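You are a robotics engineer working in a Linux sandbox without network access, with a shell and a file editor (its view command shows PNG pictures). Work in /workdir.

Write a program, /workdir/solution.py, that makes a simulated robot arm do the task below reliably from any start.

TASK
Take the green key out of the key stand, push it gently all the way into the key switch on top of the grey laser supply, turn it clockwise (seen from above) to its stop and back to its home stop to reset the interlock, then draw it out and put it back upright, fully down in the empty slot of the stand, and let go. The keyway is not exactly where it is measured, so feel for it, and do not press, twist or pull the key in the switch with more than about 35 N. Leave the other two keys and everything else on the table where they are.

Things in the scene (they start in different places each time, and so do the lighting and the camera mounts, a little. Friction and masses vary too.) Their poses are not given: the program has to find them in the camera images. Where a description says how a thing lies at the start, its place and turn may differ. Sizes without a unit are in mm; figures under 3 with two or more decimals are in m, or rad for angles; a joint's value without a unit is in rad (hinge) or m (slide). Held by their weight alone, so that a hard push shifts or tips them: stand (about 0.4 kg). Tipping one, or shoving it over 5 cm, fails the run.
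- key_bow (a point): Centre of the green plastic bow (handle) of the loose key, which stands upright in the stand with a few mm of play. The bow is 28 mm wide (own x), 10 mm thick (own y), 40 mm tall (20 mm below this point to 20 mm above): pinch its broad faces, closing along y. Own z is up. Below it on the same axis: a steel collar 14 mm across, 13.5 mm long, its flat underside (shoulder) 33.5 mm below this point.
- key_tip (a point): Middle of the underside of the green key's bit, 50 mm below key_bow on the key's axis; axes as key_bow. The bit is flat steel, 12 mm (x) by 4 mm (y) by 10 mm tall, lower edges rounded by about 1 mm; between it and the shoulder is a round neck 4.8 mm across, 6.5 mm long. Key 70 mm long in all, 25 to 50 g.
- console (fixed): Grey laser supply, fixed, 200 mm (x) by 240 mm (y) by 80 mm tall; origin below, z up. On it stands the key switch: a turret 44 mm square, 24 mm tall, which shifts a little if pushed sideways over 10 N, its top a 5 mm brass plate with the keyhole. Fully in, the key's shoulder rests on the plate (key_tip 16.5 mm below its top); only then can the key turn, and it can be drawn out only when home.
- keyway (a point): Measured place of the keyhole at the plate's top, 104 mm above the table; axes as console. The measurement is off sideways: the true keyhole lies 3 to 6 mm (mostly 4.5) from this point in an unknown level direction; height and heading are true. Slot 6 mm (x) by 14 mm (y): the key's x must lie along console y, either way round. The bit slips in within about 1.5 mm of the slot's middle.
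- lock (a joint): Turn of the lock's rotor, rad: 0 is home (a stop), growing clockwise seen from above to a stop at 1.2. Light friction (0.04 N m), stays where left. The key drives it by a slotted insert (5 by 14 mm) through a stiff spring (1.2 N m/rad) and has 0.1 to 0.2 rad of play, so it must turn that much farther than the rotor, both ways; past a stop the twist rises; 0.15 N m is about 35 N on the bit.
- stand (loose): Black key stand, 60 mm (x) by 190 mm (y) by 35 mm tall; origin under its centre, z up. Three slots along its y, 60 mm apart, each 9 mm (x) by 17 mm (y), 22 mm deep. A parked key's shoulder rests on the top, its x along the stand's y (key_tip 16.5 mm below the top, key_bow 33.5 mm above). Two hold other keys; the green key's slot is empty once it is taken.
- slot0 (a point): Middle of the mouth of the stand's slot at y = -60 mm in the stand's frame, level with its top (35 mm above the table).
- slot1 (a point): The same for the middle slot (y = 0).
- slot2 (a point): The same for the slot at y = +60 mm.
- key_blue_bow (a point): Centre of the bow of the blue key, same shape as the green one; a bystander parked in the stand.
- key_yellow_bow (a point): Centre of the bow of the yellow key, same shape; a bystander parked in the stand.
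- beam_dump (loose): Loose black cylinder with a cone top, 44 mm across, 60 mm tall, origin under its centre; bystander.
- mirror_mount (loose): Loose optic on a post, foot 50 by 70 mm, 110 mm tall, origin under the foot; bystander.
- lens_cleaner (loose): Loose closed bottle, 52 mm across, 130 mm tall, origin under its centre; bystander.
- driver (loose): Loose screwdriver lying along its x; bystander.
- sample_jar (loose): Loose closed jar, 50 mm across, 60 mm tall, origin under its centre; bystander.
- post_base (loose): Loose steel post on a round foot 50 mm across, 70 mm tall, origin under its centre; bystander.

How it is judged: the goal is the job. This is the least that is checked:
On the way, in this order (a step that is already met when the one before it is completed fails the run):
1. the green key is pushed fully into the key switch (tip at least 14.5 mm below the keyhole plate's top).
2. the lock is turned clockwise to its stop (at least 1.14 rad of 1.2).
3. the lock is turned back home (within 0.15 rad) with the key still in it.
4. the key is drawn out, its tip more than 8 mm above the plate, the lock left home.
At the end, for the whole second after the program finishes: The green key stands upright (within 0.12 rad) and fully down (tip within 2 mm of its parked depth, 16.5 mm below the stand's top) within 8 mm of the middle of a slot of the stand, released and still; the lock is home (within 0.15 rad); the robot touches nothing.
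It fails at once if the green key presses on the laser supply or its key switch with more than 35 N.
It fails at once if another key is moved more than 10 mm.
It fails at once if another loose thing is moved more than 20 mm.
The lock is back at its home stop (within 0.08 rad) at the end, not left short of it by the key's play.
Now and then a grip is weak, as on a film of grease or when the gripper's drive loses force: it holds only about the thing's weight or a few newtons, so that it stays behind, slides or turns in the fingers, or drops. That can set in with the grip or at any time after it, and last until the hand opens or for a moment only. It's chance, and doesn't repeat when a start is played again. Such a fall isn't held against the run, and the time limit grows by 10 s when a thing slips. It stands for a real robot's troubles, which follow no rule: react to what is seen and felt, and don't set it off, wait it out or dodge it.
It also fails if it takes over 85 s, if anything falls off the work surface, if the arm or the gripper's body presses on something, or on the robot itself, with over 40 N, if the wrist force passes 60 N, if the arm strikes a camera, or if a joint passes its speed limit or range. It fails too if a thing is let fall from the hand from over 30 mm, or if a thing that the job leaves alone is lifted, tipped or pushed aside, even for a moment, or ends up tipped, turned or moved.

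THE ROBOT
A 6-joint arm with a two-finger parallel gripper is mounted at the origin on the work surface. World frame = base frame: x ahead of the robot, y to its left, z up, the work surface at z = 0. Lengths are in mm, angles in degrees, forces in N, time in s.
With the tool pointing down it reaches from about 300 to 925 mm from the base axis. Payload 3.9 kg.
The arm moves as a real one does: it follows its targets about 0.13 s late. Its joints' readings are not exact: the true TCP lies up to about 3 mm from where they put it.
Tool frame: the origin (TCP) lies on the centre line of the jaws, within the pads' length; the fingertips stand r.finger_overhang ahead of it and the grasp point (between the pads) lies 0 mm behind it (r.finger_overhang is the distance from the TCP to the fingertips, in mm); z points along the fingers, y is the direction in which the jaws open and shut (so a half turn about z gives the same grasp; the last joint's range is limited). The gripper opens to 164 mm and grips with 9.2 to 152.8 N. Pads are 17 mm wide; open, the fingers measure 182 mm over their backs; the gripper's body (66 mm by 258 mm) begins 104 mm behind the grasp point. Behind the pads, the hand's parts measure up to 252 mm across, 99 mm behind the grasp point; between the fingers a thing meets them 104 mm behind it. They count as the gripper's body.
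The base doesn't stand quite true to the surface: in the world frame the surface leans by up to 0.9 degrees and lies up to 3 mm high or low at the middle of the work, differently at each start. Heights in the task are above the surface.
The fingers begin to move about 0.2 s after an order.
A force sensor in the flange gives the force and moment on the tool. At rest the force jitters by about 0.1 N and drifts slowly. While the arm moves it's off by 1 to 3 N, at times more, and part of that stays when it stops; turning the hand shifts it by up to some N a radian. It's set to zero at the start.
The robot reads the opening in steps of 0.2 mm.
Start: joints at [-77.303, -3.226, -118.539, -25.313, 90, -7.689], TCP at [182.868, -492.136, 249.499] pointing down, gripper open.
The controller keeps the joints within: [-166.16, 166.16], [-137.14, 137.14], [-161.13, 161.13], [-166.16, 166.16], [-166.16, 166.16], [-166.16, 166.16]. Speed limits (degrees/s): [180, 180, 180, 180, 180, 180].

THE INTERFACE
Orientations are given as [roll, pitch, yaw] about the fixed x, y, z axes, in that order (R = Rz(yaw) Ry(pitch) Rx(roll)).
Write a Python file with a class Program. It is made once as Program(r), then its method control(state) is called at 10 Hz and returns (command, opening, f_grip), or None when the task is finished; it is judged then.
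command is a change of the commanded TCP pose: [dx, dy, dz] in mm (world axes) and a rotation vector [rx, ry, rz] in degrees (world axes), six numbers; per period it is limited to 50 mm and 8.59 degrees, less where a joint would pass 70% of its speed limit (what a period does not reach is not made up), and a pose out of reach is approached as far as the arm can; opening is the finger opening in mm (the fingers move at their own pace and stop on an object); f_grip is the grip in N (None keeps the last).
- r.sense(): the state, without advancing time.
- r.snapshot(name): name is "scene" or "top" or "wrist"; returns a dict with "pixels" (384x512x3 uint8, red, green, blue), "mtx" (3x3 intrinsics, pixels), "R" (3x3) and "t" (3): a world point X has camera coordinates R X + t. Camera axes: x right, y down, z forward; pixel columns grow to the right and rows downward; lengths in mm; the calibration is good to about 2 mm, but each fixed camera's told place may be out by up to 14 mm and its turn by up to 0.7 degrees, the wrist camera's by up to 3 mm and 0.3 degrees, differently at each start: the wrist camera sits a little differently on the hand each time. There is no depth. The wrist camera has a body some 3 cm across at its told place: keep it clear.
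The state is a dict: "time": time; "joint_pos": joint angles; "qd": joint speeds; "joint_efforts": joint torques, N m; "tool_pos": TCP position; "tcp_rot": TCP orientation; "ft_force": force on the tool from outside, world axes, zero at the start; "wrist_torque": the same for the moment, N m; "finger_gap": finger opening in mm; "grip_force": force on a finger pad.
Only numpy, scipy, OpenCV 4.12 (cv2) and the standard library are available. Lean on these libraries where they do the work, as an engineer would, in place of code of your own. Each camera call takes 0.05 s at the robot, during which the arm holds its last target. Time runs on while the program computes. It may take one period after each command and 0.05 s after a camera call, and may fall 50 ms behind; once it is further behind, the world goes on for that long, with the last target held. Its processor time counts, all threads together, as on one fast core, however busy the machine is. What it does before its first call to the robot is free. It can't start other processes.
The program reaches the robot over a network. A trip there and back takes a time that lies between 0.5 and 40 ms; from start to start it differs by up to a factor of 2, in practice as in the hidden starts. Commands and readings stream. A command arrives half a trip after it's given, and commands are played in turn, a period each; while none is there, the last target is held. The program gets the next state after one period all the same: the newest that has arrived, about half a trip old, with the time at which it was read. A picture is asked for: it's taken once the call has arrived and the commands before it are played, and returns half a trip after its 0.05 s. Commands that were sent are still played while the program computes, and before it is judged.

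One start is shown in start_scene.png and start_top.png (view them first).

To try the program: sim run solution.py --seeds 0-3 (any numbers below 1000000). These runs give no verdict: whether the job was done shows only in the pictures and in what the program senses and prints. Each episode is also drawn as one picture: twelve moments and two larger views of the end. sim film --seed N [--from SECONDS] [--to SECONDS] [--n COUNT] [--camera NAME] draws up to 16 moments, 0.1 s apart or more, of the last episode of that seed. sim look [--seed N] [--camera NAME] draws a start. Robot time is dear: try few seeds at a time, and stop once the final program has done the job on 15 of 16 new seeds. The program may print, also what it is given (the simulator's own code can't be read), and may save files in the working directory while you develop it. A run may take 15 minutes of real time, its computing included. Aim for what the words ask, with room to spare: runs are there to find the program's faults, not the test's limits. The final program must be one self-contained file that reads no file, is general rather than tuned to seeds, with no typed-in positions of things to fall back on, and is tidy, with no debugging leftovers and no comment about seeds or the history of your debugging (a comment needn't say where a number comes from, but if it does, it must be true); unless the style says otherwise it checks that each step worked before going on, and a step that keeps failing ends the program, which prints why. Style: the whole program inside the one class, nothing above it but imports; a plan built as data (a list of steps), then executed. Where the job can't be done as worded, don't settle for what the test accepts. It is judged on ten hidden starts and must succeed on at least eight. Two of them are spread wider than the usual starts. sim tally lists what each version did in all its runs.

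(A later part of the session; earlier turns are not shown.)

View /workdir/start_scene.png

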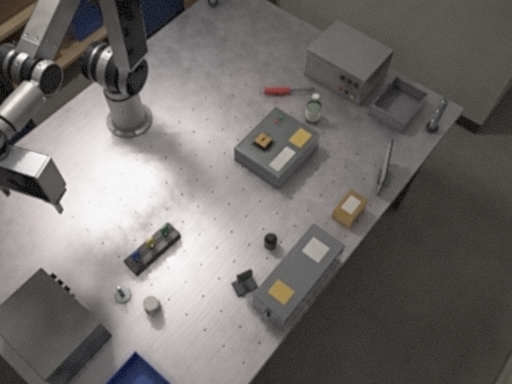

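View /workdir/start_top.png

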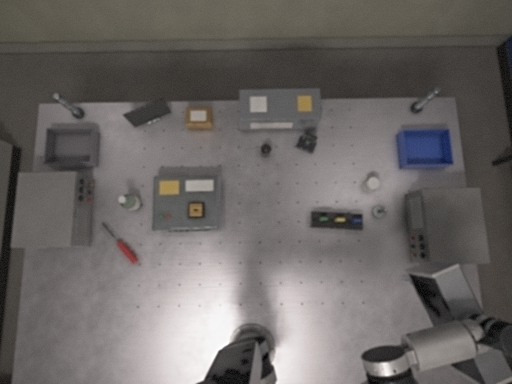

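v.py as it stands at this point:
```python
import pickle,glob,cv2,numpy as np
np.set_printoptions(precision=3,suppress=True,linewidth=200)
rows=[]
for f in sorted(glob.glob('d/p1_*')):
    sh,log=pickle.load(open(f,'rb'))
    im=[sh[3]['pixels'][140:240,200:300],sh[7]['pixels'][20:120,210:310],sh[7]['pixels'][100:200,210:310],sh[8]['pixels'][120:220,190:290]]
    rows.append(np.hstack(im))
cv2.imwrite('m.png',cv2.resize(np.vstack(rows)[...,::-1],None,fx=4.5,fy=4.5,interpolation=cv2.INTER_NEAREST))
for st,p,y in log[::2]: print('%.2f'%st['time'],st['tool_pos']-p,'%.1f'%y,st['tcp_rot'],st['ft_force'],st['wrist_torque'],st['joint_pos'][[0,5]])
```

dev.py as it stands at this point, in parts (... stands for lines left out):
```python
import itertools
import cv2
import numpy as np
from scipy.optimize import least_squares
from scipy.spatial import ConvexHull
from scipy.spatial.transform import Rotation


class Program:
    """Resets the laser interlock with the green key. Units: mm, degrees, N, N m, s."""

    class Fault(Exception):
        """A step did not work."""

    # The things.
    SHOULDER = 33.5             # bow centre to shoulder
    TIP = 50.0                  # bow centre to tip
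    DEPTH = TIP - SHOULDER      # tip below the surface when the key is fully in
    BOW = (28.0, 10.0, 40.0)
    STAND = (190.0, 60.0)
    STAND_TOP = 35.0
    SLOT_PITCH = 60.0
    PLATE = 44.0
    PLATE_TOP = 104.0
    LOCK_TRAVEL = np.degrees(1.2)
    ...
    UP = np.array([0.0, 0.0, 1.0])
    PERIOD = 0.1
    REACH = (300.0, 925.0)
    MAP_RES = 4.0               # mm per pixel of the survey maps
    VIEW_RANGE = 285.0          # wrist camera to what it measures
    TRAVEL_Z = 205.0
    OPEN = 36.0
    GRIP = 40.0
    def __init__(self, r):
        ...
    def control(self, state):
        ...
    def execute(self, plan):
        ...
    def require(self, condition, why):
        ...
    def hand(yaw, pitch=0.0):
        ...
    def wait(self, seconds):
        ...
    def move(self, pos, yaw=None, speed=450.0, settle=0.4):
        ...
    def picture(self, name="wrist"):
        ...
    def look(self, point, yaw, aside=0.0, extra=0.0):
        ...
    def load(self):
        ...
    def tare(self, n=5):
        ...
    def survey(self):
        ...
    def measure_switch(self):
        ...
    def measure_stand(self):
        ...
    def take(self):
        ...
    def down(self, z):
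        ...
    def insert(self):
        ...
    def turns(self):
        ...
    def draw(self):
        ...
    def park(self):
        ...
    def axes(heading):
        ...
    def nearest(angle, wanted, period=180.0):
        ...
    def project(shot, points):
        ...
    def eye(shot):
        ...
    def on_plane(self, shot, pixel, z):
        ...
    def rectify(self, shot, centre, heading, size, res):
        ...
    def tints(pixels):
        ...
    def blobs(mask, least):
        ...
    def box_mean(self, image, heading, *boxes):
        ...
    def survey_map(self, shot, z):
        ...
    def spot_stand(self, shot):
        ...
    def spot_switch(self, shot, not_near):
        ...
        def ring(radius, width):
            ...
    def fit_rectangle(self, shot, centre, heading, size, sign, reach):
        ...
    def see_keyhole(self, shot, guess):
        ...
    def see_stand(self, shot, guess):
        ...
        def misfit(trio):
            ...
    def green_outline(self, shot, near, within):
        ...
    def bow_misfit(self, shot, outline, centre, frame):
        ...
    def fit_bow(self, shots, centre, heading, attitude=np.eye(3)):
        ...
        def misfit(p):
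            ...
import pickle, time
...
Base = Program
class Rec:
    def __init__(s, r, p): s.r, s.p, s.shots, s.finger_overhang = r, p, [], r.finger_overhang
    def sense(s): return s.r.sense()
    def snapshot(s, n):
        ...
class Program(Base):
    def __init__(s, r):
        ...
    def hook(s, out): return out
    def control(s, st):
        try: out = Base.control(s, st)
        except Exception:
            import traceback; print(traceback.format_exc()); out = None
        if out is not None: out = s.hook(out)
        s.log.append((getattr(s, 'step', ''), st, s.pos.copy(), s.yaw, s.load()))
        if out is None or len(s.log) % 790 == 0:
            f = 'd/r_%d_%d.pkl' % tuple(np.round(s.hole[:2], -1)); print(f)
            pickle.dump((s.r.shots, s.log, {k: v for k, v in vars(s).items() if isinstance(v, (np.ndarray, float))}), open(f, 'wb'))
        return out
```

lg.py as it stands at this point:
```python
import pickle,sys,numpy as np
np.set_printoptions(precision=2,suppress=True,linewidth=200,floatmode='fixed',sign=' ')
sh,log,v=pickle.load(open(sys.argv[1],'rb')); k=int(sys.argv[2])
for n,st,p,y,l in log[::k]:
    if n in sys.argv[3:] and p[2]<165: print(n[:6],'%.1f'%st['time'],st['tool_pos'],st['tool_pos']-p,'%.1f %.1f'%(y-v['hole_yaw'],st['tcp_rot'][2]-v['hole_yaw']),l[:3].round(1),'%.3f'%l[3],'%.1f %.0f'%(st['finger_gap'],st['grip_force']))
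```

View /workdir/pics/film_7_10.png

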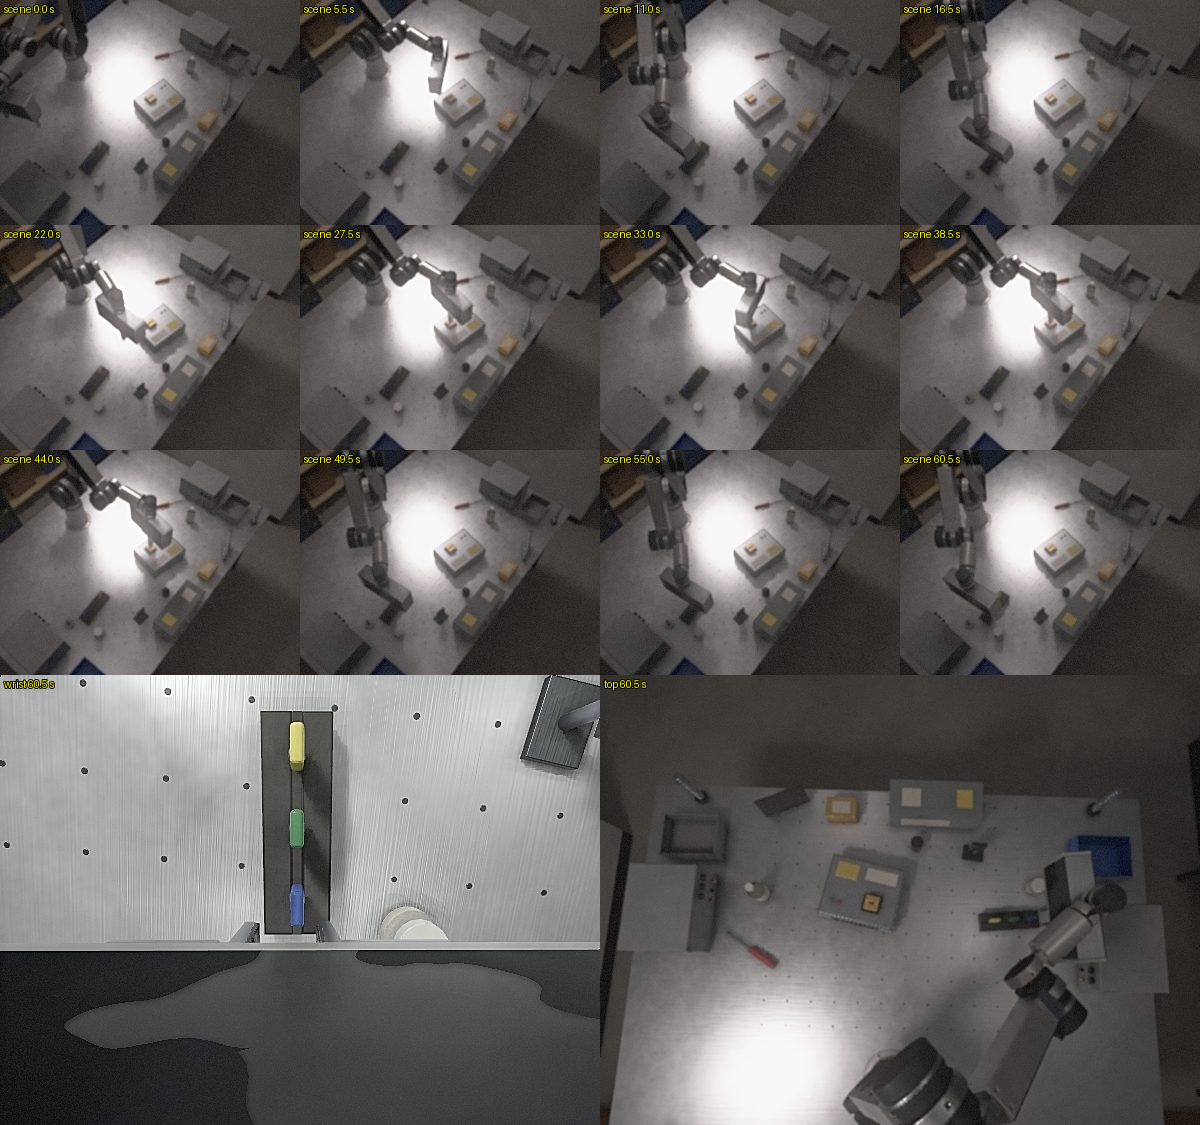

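```bash
cd /workdir; cat > v.py <<'E'
import pickle,glob,cv2,numpy as np
np.set_printoptions(precision=3,suppress=True,linewidth=200)
rows=[]
for f in sorted(glob.glob('d/r_*')):
    sh,log,v=pickle.load(open(f,'rb'))
    im=[s['pixels'][175:245,220:290] for s in sh[11:21]]
    rows+=[np.hstack(im[:5]),np.hstack(im[5:])]
    for n,st,p,y,l in log[30:90:4]: print(round(y-v['hole_yaw']),l)
    print()
cv2.imwrite('m.png',cv2.resize(np.vstack(rows)[...,::-1],None,fx=5,fy=5,interpolation=cv2.INTER_NEAREST))
E
python3 v.py; sim film --seed 13 --from 17 --to 24 --n 6 --camera scene
```

View /workdir/m.png

```text
-78 [ 0.776 -2.636  0.151  0.086]
-89 [ 0.691 -3.419  0.676  0.099]
-90 [ 0.412 -2.066  0.163  0.069]
-82 [-0.091 -1.798 -0.061  0.051]
-57 [ 0.444 -2.18  -0.155  0.077]
-26 [ 1.988 -2.175  0.166  0.089]
-3 [ 2.832 -1.767  0.31   0.09 ]
0 [ 3.648 -1.826 -0.207  0.081]
0 [ 3.217 -1.449  0.308  0.076]
0 [ 3.989 -3.1   -0.058  0.046]
0 [ 3.243 -2.269 -0.294  0.034]
0 [ 2.607 -1.295  0.139  0.051]
0 [ 4.695 -2.368 -0.292  0.052]
0 [ 3.221 -2.198 -0.06   0.045]
1 [ 4.14  -1.546  0.149  0.079]

-83 [ 1.902 -2.371  0.238  0.1  ]
-82 [ 1.573 -1.681 -0.836  0.095]
-83 [ 1.826 -3.144  0.206  0.1  ]
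-90 [ 1.311 -3.164 -0.344  0.072]
-89 [ 2.009 -2.745  0.619  0.082]
-71 [ 2.107 -2.944  0.455  0.078]
-41 [ 2.985 -3.004  1.365  0.107]
-13 [ 5.162 -3.39  -0.108  0.179]
0 [ 5.705 -2.683  0.309  0.181]
0 [ 7.024 -1.959  0.277  0.202]
0 [ 4.801 -2.511  0.284  0.185]
0 [ 6.887 -2.529 -0.321  0.176]
0 [ 5.752 -1.981  0.213  0.179]
0 [ 6.108 -2.251  0.272  0.164]
0 [ 5.895 -2.211 -0.238  0.174]

picture: /workdir/pics/part_0_13.png
```

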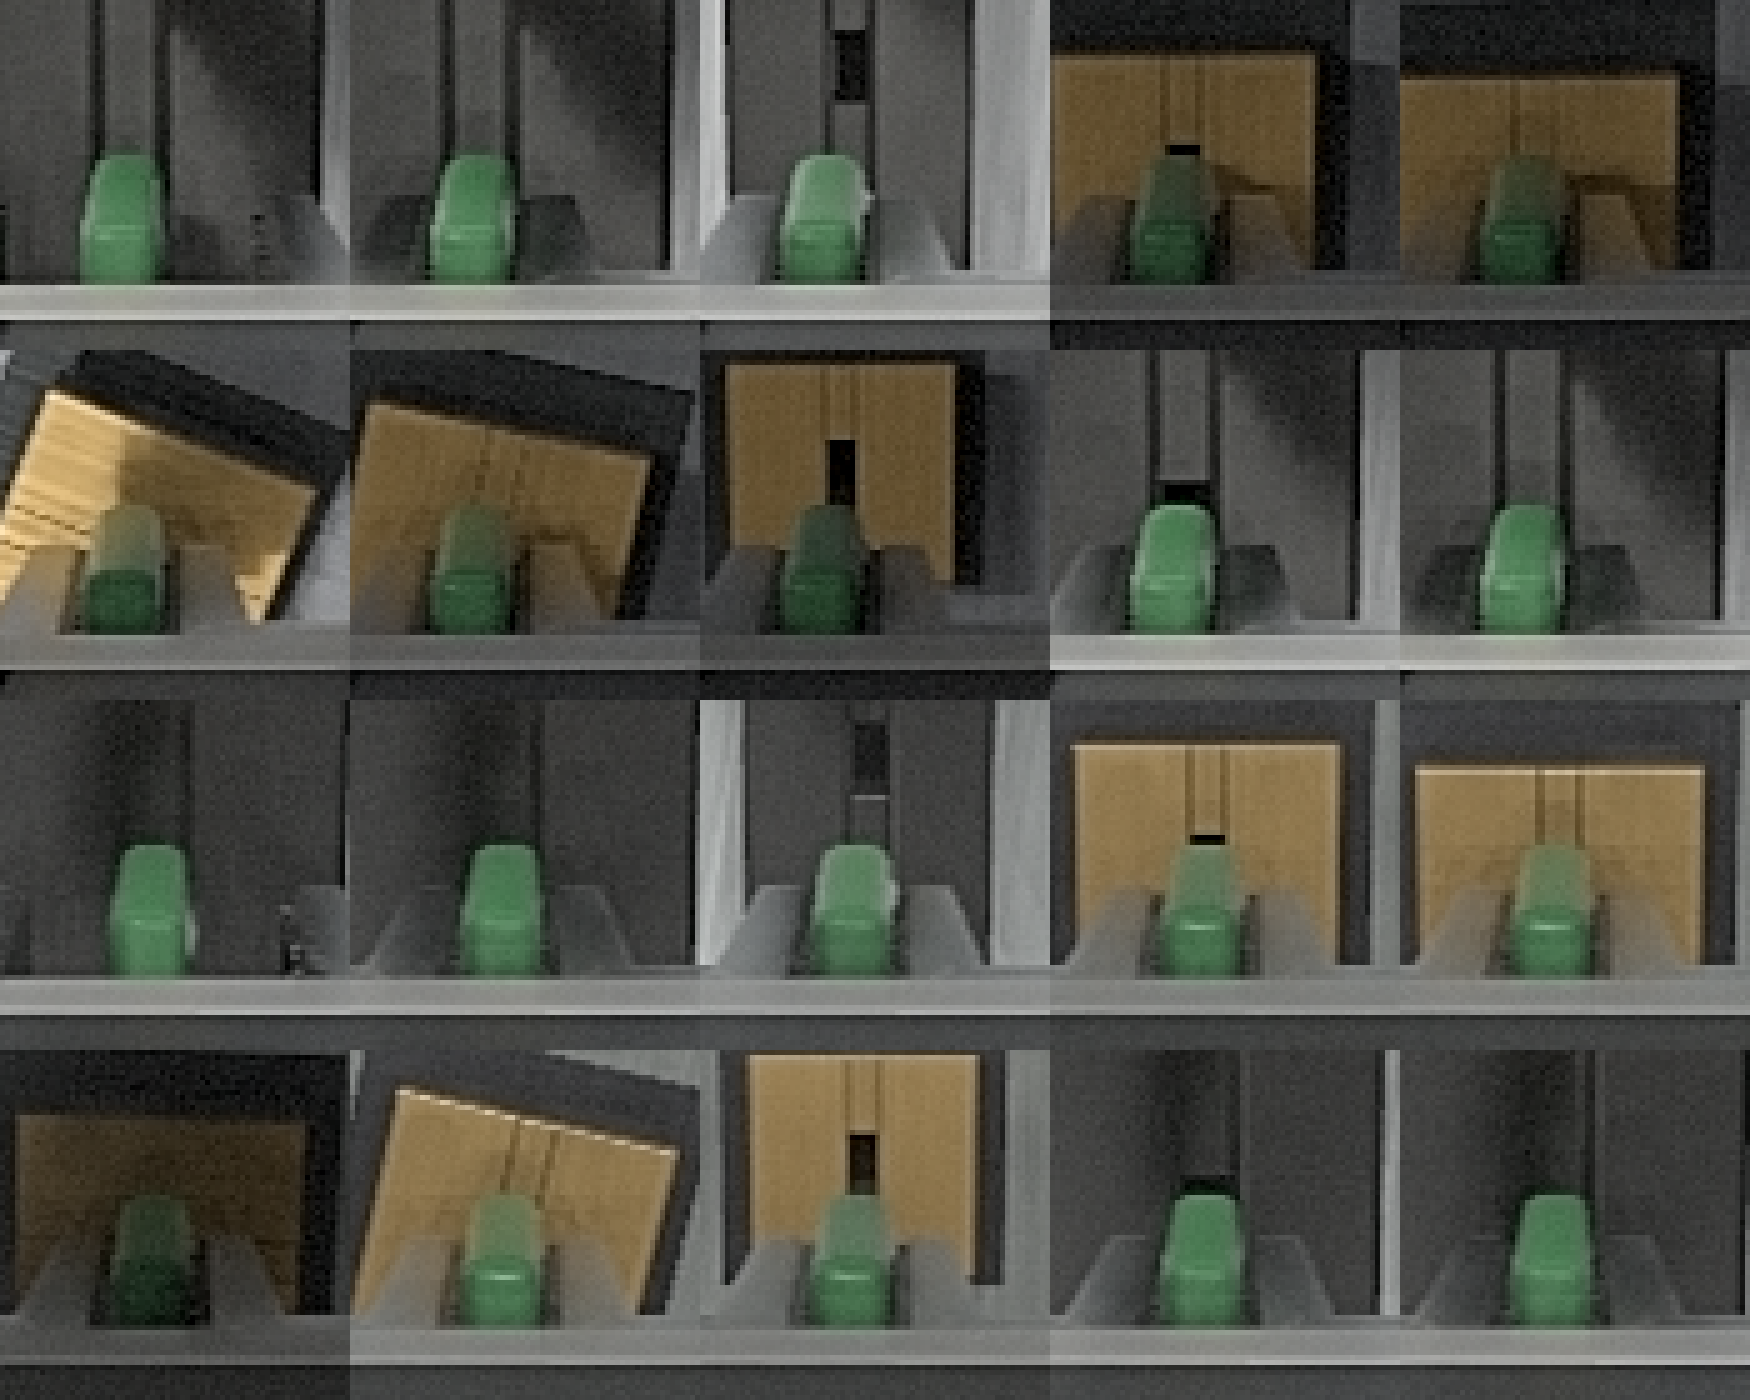

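```bash
cd /workdir; cat > head.part <<'E'
import itertools
from collections import Counter
from types import SimpleNamespace

import cv2
import numpy as np
from scipy.optimize import least_squares
from scipy.spatial import ConvexHull
from scipy.spatial.transform import Rotation


class Program:
    """Resets the laser interlock with the green key. Units: mm, degrees, N, N m, s.

    The job is a list of steps (see make_plan). A step is a generator that sets the hand's
    target and yields once per control period. A step that goes wrong raises Fault, and the
    list is built anew from what is then known about the key and the lock.
    """

    class Fault(Exception):
        """A step did not work."""

    # The things.
    SHOULDER = 33.5             # bow centre to shoulder
    TIP = 50.0                  # bow centre to tip
    DEPTH = TIP - SHOULDER      # tip below the mouth when the key is fully in
    BOW = (28.0, 10.0, 40.0)
    STAND = (190.0, 60.0)
    STAND_TOP = 35.0
    SLOT_PITCH = 60.0
    PLATE = 44.0
    PLATE_TOP = 104.0
    LOCK_TRAVEL = np.degrees(1.2)

    # The robot and the way it works.
    UP = np.array([0.0, 0.0, 1.0])
    PERIOD = 0.1
    REACH = (300.0, 925.0)
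    MAP_RES = 4.0               # mm per pixel of the survey maps
    VIEW_RANGE = 285.0          # wrist camera to what it measures
    TRAVEL_Z = 205.0            # a carried key clears the tallest bystander
    OPEN = 36.0
    GRIP = 40.0
    BITE = 2.0                  # TCP below the bow's centre
    TOUCH = 3.0                 # force that counts as contact
    OVERLOAD = 16.0             # force at which turning or pulling is broken off
    STOP_RISE = 0.028           # rise of the twist that marks a stop of the lock
    STOP_WINDOW = (9.3, 17.5)   # key's turn past a stop's nominal angle: play plus wind-up
    TRIES = 4

E
cat > body.part <<'E'
    def __init__(self, r):
        cv2.setNumThreads(1)
        corner = 3.0
        core = np.array(self.BOW) / 2 - [corner, corner, 0]
        self.bow_shape = np.array([(core + corner * np.array([np.cos(a), np.sin(a), 0])) * signs
                                   for signs in itertools.product((-1, 1), repeat=3)
                                   for a in np.linspace(0, np.pi / 2, 4)])
        self.r = r
        self.state = r.sense()
        self.pos = np.array(self.state["tool_pos"], float)
        self.yaw, self.pitch = float(self.state["tcp_rot"][2]), 0.0
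        self.opening = self.OPEN
        self.sent = self.pos.copy(), self.hand_now()
        self.zero = np.zeros(4)
        self.wrist_offset = self.state["joint_pos"][5] + self.yaw - self.bearing(self.pos)
        self.camera_shift = np.zeros(3)
        self.camera_mount = self.hand_now().inv().apply(self.eye(self.picture()) - self.pos)
        self.overview = self.picture("top")

        self.switch = SimpleNamespace(name="switch", mouth=None, yaw=None, spacing=1.3)
        self.slot = SimpleNamespace(name="stand", mouth=None, yaw=None, spacing=3.0)
        self.ruled_out = []         # places that are not the switch
        self.socket = self.slot     # what the key stands in, if anything
        self.held = False
        self.bow = self.bow_yaw = None
        self.hang = None            # TCP to the key's tip
        self.grip_mark = None       # image row of the bow's edge when it was gripped
        self.stop_reached = self.back_home = False
        self.job = self.execute()

    def control(self, state):
        self.state = state
        if next(self.job, "over") == "over":
            return None
        pos, rot = self.sent
        self.sent = self.pos.copy(), self.hand(self.yaw, self.pitch)
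        turn = (self.sent[1] * rot.inv()).as_rotvec(degrees=True)
        return np.r_[self.pos - pos, turn], self.opening, self.GRIP

    # ------------------------------------------------------------------ the plan

    def make_plan(self):
        """The steps still to do, each as (name, action, arguments...)."""
        plan = []
        if self.switch.yaw is None:
            plan += [("measure the switch", self.measure_switch)]
        if self.slot.yaw is None:
            plan += [("measure the stand", self.measure_stand)]
        if not self.held:
            if self.socket is None:
                plan += [("find the fallen key", self.find_fallen)]
            plan += [("locate the key", self.locate_key),
                     ("grip the key", self.grip_key)]
        if self.socket is not self.switch and not self.back_home:
            plan += [("lift the key from the stand", self.withdraw, self.slot),
                     ("push the key into the switch", self.insert, self.switch)]
        if not self.stop_reached:
            plan += [("turn the lock to its stop", self.turn_to_stop)]
        if not self.back_home:
            plan += [("turn the lock home", self.turn_home)]
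        return plan + [("draw the key out", self.withdraw, self.switch),
                       ("put the key in the stand", self.insert, self.slot),
                       ("let go and check", self.check_parked)]

    def execute(self):
        failures = Counter()
        plan = self.make_plan()
        while plan:
            self.step, action, *arguments = plan.pop(0)
            try:
                yield from action(*arguments)
            except self.Fault as fault:
                failures[self.step] += 1
                print(f"{self.state['time']:.1f} s: could not {self.step}: {fault}")
                if failures[self.step] >= self.TRIES:
                    print(f"Giving up: that step has failed {self.TRIES} times.")
                    return
                yield from self.wait(0.3)
                plan = self.make_plan()
        print("Interlock reset and key put back.")

    def require(self, condition, why):
        if not condition:
            raise self.Fault(why)

    # ------------------------------------------------------------------ the steps

    def measure_switch(self):
        """Triangulate the keyhole. Turning the hand between views also gives the camera's offset."""
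        if self.switch.mouth is None:
            self.stand, self.stand_heading = self.spot_stand(self.overview)
            self.ruled_out = self.slot_mouths(self.stand, self.stand_heading)
        guess = self.switch.mouth = self.spot_switch(self.overview, self.ruled_out)
        shot = yield from self.look(guess, self.neutral_yaw(guess), extra=30)
        try:
            guess, heading = self.see_keyhole(shot, guess)
        except self.Fault:
            shot = yield from self.look(guess, self.yaw + 60, extra=60)
            self.ruled_out.append(guess)
            guess, heading = self.see_keyhole(shot, guess)
            self.ruled_out.pop()
        yaw = self.nearest(heading, self.neutral_yaw(guess) + self.LOCK_TRAVEL / 2)
        rows, seen, headings = [], [], []
        for turn, aside in ((-90, 0), (0, 55), (0, -55)):
            shot = yield from self.look(guess, yaw + turn, aside)
            centre, heading = self.see_keyhole(shot, guess)
            ray = centre - self.eye(shot)
            rows += list(np.c_[np.eye(2), -ray[:2] / ray[2], -self.hand(self.yaw).as_matrix()[:2, :2]])
            seen += list(centre[:2] - guess[:2])
            headings.append(self.nearest(heading, yaw))
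        fit = np.linalg.lstsq(rows, seen, rcond=None)[0]
        self.require(np.abs(rows @ fit - seen).max() < 1 and np.ptp(headings) < 4,
                     "the views of the keyhole disagree")
        self.switch.mouth, self.switch.yaw = guess + fit[:3], np.median(headings)
        self.camera_shift = np.r_[fit[3:], 0]

    def measure_stand(self):
        """Find the slot that the green key stands in."""
        neutral = self.neutral_yaw(self.stand)
        yaw = self.nearest(self.stand_heading, np.clip(self.switch.yaw, neutral - 55, neutral + 55))
        shot = yield from self.look(self.stand, yaw, extra=130)
        self.stand, self.stand_heading, bow = self.see_stand(shot, self.stand)
        self.slot.mouth = min(self.slot_mouths(self.stand, self.stand_heading),
                              key=lambda mouth: np.linalg.norm(mouth - bow))
        self.slot.yaw = self.nearest(self.stand_heading, yaw)

    def locate_key(self):
        """Let go of the key in its socket if need be, and measure its bow from two sides."""
        socket, first_look = self.socket, self.bow is None
        yaw = socket.yaw if socket is self.slot else self.yaw
        yield from self.let_go()
        guess = socket.mouth + self.SHOULDER * self.UP
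        shots = []
        for aside in (70, 0):
            shots.append((yield from self.look(guess + self.BOW[2] / 2 * self.UP, yaw, aside)))
        bow, bow_yaw, error = self.fit_bow(shots, guess, yaw)
        self.require(error < 1.5 and np.abs(bow - guess)[:2].max() < 7,
                     f"the key is not standing upright in the {socket.name}")
        self.bow, self.bow_yaw = bow, bow_yaw
        if first_look:
            # The key is certain to fit where it stands, so stay close to that.
            socket.mouth = bow - self.SHOULDER * self.UP + np.clip(guess - bow, -1.2, 1.2)
        seated = socket.mouth[2] + self.SHOULDER
        if abs(bow[2] - seated) < 5:
            self.bow[2] = seated

    def grip_key(self):
        yield from self.move(self.bow + self.BOW[2] * self.UP, self.bow_yaw, settle=0)
        yield from self.tare(0.3)
        yield from self.move(self.bow - self.BITE * self.UP, speed=70, settle=0.2, watch=self.check_load)
        yield from self.close(self.BOW[1])
        self.hang = self.state["tool_pos"][2] - self.bow[2] + self.TIP
        self.grip_mark = self.see_grip_mark()
        self.require(self.grip_mark is not None, "the green bow is not seen between the fingers")
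        self.held = True

    def withdraw(self, socket):
        """Pull the key straight out of the socket, if it is in there."""
        if self.socket is not socket:
            return
        yield from self.tare(0.2)
        start, speed = self.pos.copy(), 2.0
        try:
            while self.pos[2] < socket.mouth[2] + self.hang + 5:
                # The bit could catch under the plate within the first few millimetres.
                careful = socket is self.switch and self.pos[2] < start[2] + 4.5
                speed = 5.0 if careful else min(speed + 5, 30)
                self.pos = self.pos + speed * self.PERIOD * self.UP + self.give_way(2.5)
                yield
                self.require(self.load()[2] > -6, "the key is caught")
        except self.Fault:
            yield from self.move(start)
            if socket is self.switch:
                self.back_home = False
            else:
                self.held = False
            raise
        yield from self.wait(0.2)
        self.check_grip()
        self.socket = None
        if self.key_has_slid():
            yield from self.feel_in(socket)
            self.held = False
            raise self.Fault("the key slid in the fingers")

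    def insert(self, socket):
        """Carry the key over the socket and seat it."""
        if self.socket is socket:
            return
        if np.linalg.norm((self.pos - socket.mouth)[:2]) > 20:
            yield from self.move(np.r_[self.pos[:2], self.TRAVEL_Z], settle=0, watch=self.check_held)
            yield from self.move(np.r_[socket.mouth[:2], self.TRAVEL_Z], socket.yaw, settle=0,
                                 watch=self.check_held)
        yield from self.move(socket.mouth + (self.hang + 32) * self.UP, socket.yaw, settle=0.1,
                             watch=self.check_held)
        yield from self.feel_in(socket)

    def turn_to_stop(self):
        yield from self.turn_until_stop(self.switch.yaw - self.LOCK_TRAVEL, -1)
        self.stop_reached = True

    def turn_home(self):
        yield from self.turn_until_stop(self.switch.yaw, 1)
        # Within the key's play: this lines the bit up with the keyhole and leaves the rotor home.
        yield from self.move(self.pos, self.switch.yaw, settle=0.1, watch=self.check_grip)
        self.back_home = True

    def check_parked(self):
        yield from self.locate_key()
        self.require(self.bow[2] < self.slot.mouth[2] + self.SHOULDER + 2, "the key is not fully down")

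    def find_fallen(self):
        yield from self.move(np.r_[self.pos[:2], 260])
        self.picture(); self.picture("top"); self.picture("scene")
        self.require(False, "lost")

    # ------------------------------------------------------------------ feeling

    def feel_in(self, socket):
        """Probe on widening rings round the measured mouth until the key goes fully in."""
        slid = self.key_has_slid()
        hang = self.pos[2] - socket.mouth[2] + self.DEPTH if slid else self.hang
        lowest = socket.mouth[2] + self.hang - self.DEPTH - 5
        hover = min(self.pos[2], socket.mouth[2] + hang + 3)
        spots = [ring * socket.spacing * self.axes(socket.yaw + 90 + 60 * k / ring)[:2, 0]
                 for ring in (1, 2) for k in range(6 * ring)]
        for spot in [np.zeros(2)] + spots:
            yield from self.move(np.r_[socket.mouth[:2] + spot, hover], settle=0.1, watch=self.check_held)
            yield from self.tare(0.3)
            touched = yield from self.press_down(lowest)
            depth = socket.mouth[2] + hang - self.state["tool_pos"][2]
            if touched and 3.5 < depth < self.DEPTH - 4:
                touched = yield from self.wiggle_down(lowest)
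                depth = socket.mouth[2] + hang - self.state["tool_pos"][2]
            self.pos = np.r_[self.pos[:2], self.state["tool_pos"][2] + 0.2]
            yield from self.wait(0.3)
            slid = slid or not touched or self.key_has_slid()
            if not slid and depth > self.DEPTH - 4:
                self.socket = socket
                return
            if slid and depth > 3.5:
                # The hand's height no longer tells where the tip is.
                if (yield from self.bit_is_captive(socket)):
                    self.socket, self.held = socket, False
                    raise self.Fault("the key slid in the fingers")
                hang -= depth
            hover = socket.mouth[2] + hang - min(depth, 0) * (not slid) + 1.5
            yield from self.move(np.r_[self.pos[:2], max(hover, self.pos[2] + 1)], settle=0)
            hover = self.pos[2]
        raise self.Fault(f"the key finds no way into the {socket.name}")

    def press_down(self, lowest):
        """Sink slowly, giving way sideways. True if something stops the key above that height."""
        while self.load()[2] < self.TOUCH:
            if self.pos[2] < lowest:
                return False
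            self.pos = self.pos - 5.0 * self.PERIOD * self.UP + self.give_way(1.5)
            yield
            self.check_held()
        return True

    def wiggle_down(self, lowest):
        """The bit is through the plate but rests on the rotor: try beside that spot."""
        centre, level = self.pos[:2], self.state["tool_pos"][2]
        for offset in ((0, 0.8), (0, -0.8), (1, 0), (-1, 0)):
            yield from self.move(np.r_[centre + self.axes(self.yaw)[:2, :2] @ offset, level + 0.6], settle=0.3)
            if not (yield from self.press_down(lowest)):
                return False
            if self.state["tool_pos"][2] < level - 3:
                break
        return True

    def bit_is_captive(self, socket):
        """Whether a wall stops the key on both sides, as it does only in a slot."""
        centre, gap = self.pos + 0.5 * self.UP, self.state["finger_gap"]
        yield from self.move(centre, settle=0.2)
        yield from self.tare(0.3)
        for side in (1, -1):
            way = side * self.axes(self.yaw)[:, 1]
            while (free := self.load()[:3] @ way > -1.3 and self.state["finger_gap"] < gap + 0.5) \
                    and (self.pos - centre) @ way < socket.spacing + 4:
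                self.pos = self.pos + 0.5 * way
                yield
            yield from self.move(centre, settle=0.1)
            if free:
                return False
        return True

    def turn_until_stop(self, nominal, sign):
        """Turn the key briskly to just before a stop, then creep on until the twist rises.

        The sensor's zero wanders as the hand turns, so the rise is taken against the twist
        a few degrees earlier."""
        def watch():
            self.check_grip()
            self.check_load()

        if sign * (self.yaw - nominal) > -30:
            yield from self.move(self.pos, nominal - sign * 30, settle=0, watch=watch)
        yield from self.move(self.pos, nominal - sign * 2, spin=45, settle=0, watch=watch)
        least, most = self.STOP_WINDOW
        record = []
        while (past := sign * (self.yaw - nominal)) < most:
            self.yaw += sign * (1.0 if past < least - 3 else 0.4)
            self.pos = self.pos + self.give_way(8)
            yield
            watch()
            record.append((past, -sign * self.load()[3]))
            if past >= least:
                before = np.mean([twist for angle, twist in record if 3 < past - angle < 9])
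                if np.mean([twist for _, twist in record[-3:]]) - before > self.STOP_RISE:
                    return
        yield from self.move(self.pos, nominal, settle=0.1)
        self.held = False
        raise self.Fault("no stop was felt")

    def load(self):
        """Force on the tool and twist about the vertical, since the last tare."""
        return np.r_[self.state["ft_force"], self.state["wrist_torque"][2]] - self.zero

    def tare(self, seconds):
        loads = []
        for _ in self.wait(seconds):
            yield
            loads.append(self.load())
        self.zero = self.zero + np.mean(loads[-2:], 0)

    def give_way(self, tolerated):
        """A small level step that eases a sideways force beyond the tolerated one."""
        force = self.load()[:3] * [1, 1, 0]
        size = np.linalg.norm(force)
        return force / size * min(0.03 * (size - tolerated), 0.2) if size > tolerated else np.zeros(3)

    def check_load(self):
        self.require(np.linalg.norm(self.load()[:3]) < self.OVERLOAD, "the hand meets too much resistance")

    def check_held(self):
        if self.state["finger_gap"] < self.BOW[1] / 2:
            self.held = False
            raise self.Fault("the key has left the fingers")

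    def check_grip(self):
        if abs(self.state["finger_gap"] - self.BOW[1]) > 1.2:
            self.held = False
            raise self.Fault("the fingers no longer lie flat on the bow")

    def key_has_slid(self):
        mark = self.see_grip_mark()
        return mark is None or abs(mark - self.grip_mark) > 1.0

    # ------------------------------------------------------------------ moving

    @staticmethod
    def hand(yaw, pitch=0.0):
        return Rotation.from_euler("xyz", [180, pitch, yaw], degrees=True)

    def hand_now(self):
        return Rotation.from_euler("xyz", self.state["tcp_rot"], degrees=True)

    @staticmethod
    def bearing(vector):
        return np.degrees(np.arctan2(vector[1], vector[0]))

    def neutral_yaw(self, point):
        """The yaw at which the last joint is in the middle of its range over that point."""
        return self.bearing(point) + self.wrist_offset

    def wait(self, seconds):
        for _ in range(round(seconds / self.PERIOD)):
            yield

    def move(self, pos, yaw=None, pitch=None, speed=500.0, spin=60.0, settle=0.4, watch=lambda: None):
        """Glide to a pose along an arc round the base, calling watch after every period."""
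        def polar(p, *angles):
            return np.array([np.hypot(p[0], p[1]), self.bearing(p), p[2], *angles])

        start = polar(self.pos, self.yaw, self.pitch)
        change = polar(pos, self.yaw if yaw is None else yaw, self.pitch if pitch is None else pitch) - start
        length = np.linalg.norm(pos - self.pos)
        turn = max(1.08 * np.hypot(*change[3:]), 0.8 * abs(change[3] - change[1]))
        seconds = max(1.5 * length / speed, np.sqrt(length / 200), turn / spin, np.sqrt(turn / 70))
        for u in np.linspace(0, 1, int(seconds / self.PERIOD) + 2)[1:]:
            radius, bearing, z, self.yaw, self.pitch = start + change * u * u * (3 - 2 * u)
            self.pos = self.axes(bearing) @ [radius, 0, z]
            yield
            watch()
        for _ in self.wait(settle):
            yield
            watch()

    def close(self, width):
        """Shut the fingers on something of that width."""
        self.opening = 0.0
        gaps = []
        for _ in self.wait(2.0):
            yield
            gaps.append(self.state["finger_gap"])
            if len(gaps) > 5 and np.ptp(gaps[-3:]) < 0.3:
                break
        self.require(abs(gaps[-1] - width) < 1.2, f"the fingers closed to {gaps[-1]:.1f} mm, not on the bow")

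    def let_go(self):
        """Open the fingers and lift them clear of a key standing in its socket."""
        self.held = False
        if self.opening < self.OPEN:
            self.opening = self.OPEN
            yield from self.wait(0.6)
        clear = self.socket.mouth[2] + self.SHOULDER + self.BOW[2] + 10
        if self.pos[2] < clear:
            yield from self.move(np.r_[self.pos[:2], clear], settle=0)

    def look(self, point, yaw, aside=0.0, extra=0.0):
        """Bring the wrist camera straight above a point, or aside of that, and take a picture."""
        eye = point + self.axes(yaw) @ [0, aside, self.VIEW_RANGE + extra]
        yield from self.move(eye - self.hand(yaw).apply(self.camera_mount), yaw, 0.0)
        return self.picture()

    def picture(self, name="wrist"):
        shot = {key: np.asarray(value) for key, value in self.r.snapshot(name).items()}
        if name == "wrist":
            shot["t"] = shot["t"] - shot["R"] @ self.hand_now().apply(self.camera_shift)
        return shot

E
cat >> vision.part <<'E'

    def slot_mouths(self, centre, heading):
        return [centre + k * self.SLOT_PITCH * self.axes(heading)[:, 0] for k in (-1, 0, 1)]

    def see_grip_mark(self):
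        """Image row of the held bow's outer edge, which shifts if the key slides or swings."""
        shot = self.picture()
        between_pads = self.eye(shot) - self.hand_now().apply(self.camera_mount + self.camera_shift)
        column, row = np.round(self.project(shot, between_pads)[0]).astype(int)
        strip = shot["pixels"][row - 45:row + 3, column - 3:column + 4].mean(1)
        green = strip @ [-0.62, 1, -0.38]       # about zero on grey and on brass
        if green[-20:].max() < 8:
            return None
        edge = len(green) - 20 + green[-20:].argmax()
        while edge > 6 and green[edge - 1] > 0.25 * green[-20:].max():
            edge -= 1
        low, high = green[edge - 6:edge - 3].mean(), green[min(edge + 2, len(green) - 1):edge + 5].mean()
        share = np.clip((green[edge - 3:edge + 3] - low) / max(high - low, 1), 0, 1)
        return row - 45 + edge + 3 - share.sum()
E
python3 - <<'E'
s=open('dev.part').read()
s=s.replace("s.hole[:2]","s.switch.mouth[:2]").replace("{k: v for k, v in vars(s).items() if isinstance(v, (np.ndarray, float))}","dict({k: v for k, v in vars(s).items() if isinstance(v, (np.ndarray, float, SimpleNamespace))}, hole_yaw=s.switch.yaw)")
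s=s.replace("    def hook(","""    def note(s, k, v): s.__dict__.setdefault('notes', {}).setdefault(k, []).append(np.round(v, 2).tolist() if v is not None else None)
    def see_grip_mark(s):
        m = Base.see_grip_mark(s); s.note('mark', m); return m
    def fit_bow(s, sh, c, h, *a):
        o = Base.fit_bow(s, sh, c, h, *a); s.note('bow', np.r_[o[0] - c, o[1] - h, o[2]]); return o
    def press_down(s, low):
        t = yield from Base.press_down(s, low); s.note('seat', s.state['tool_pos'][2] - low - 5); return t
    def turn_until_stop(s, n, sg):
        yield from Base.turn_until_stop(s, n, sg); s.note('past', sg * (s.yaw - n))
    def hook(""").replace("; print(f)","; print(f, getattr(s, 'notes', ''), 'mingrip', min([l[1]['grip_force'] for l in s.log if l[5]] or [0]))").replace("s.load()))","s.load(), s.held))")
open('dev.part','w').write(s)
s=open('lg.py').read().replace("n,st,p,y,l in","n,st,p,y,l,*_ in").replace("if n in sys.argv[3:] and p[2]<165","if float(sys.argv[3])<=st['time']<=float(sys.argv[4])")
open('lg.py','w').write(s)
E
cat > mk.sh <<'E'
cat head.part body.part vision.part > solution.py; cat solution.py dev.part > dev.py
E
sh mk.sh; cat > t2.py <<'E'
import pickle,glob,numpy as np
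from solution import Program
for f in sorted(glob.glob('d/r_*')):
    sh,log,v=pickle.load(open(f,'rb'))
    p=Program.__new__(Program); p.__dict__.update(v); o=[]
    for s in sh[11:21]:
        p.state=s['st']; p.r=type('R',(),{'snapshot':lambda _,n:{k:s[k] for k in('pixels','mtx','R','t')}})()
        o.append(round(float(p.see_grip_mark()),2))
    print(o)
E
python3 t2.py
```

```text
[205.75, 205.75, 205.64, 206.56, 206.46, 206.51, 206.12, 206.12, 205.89, 205.8]
[203.65, 203.66, 203.6, 204.22, 204.0, 203.74, 204.0, 203.96, 203.58, 203.63]
```

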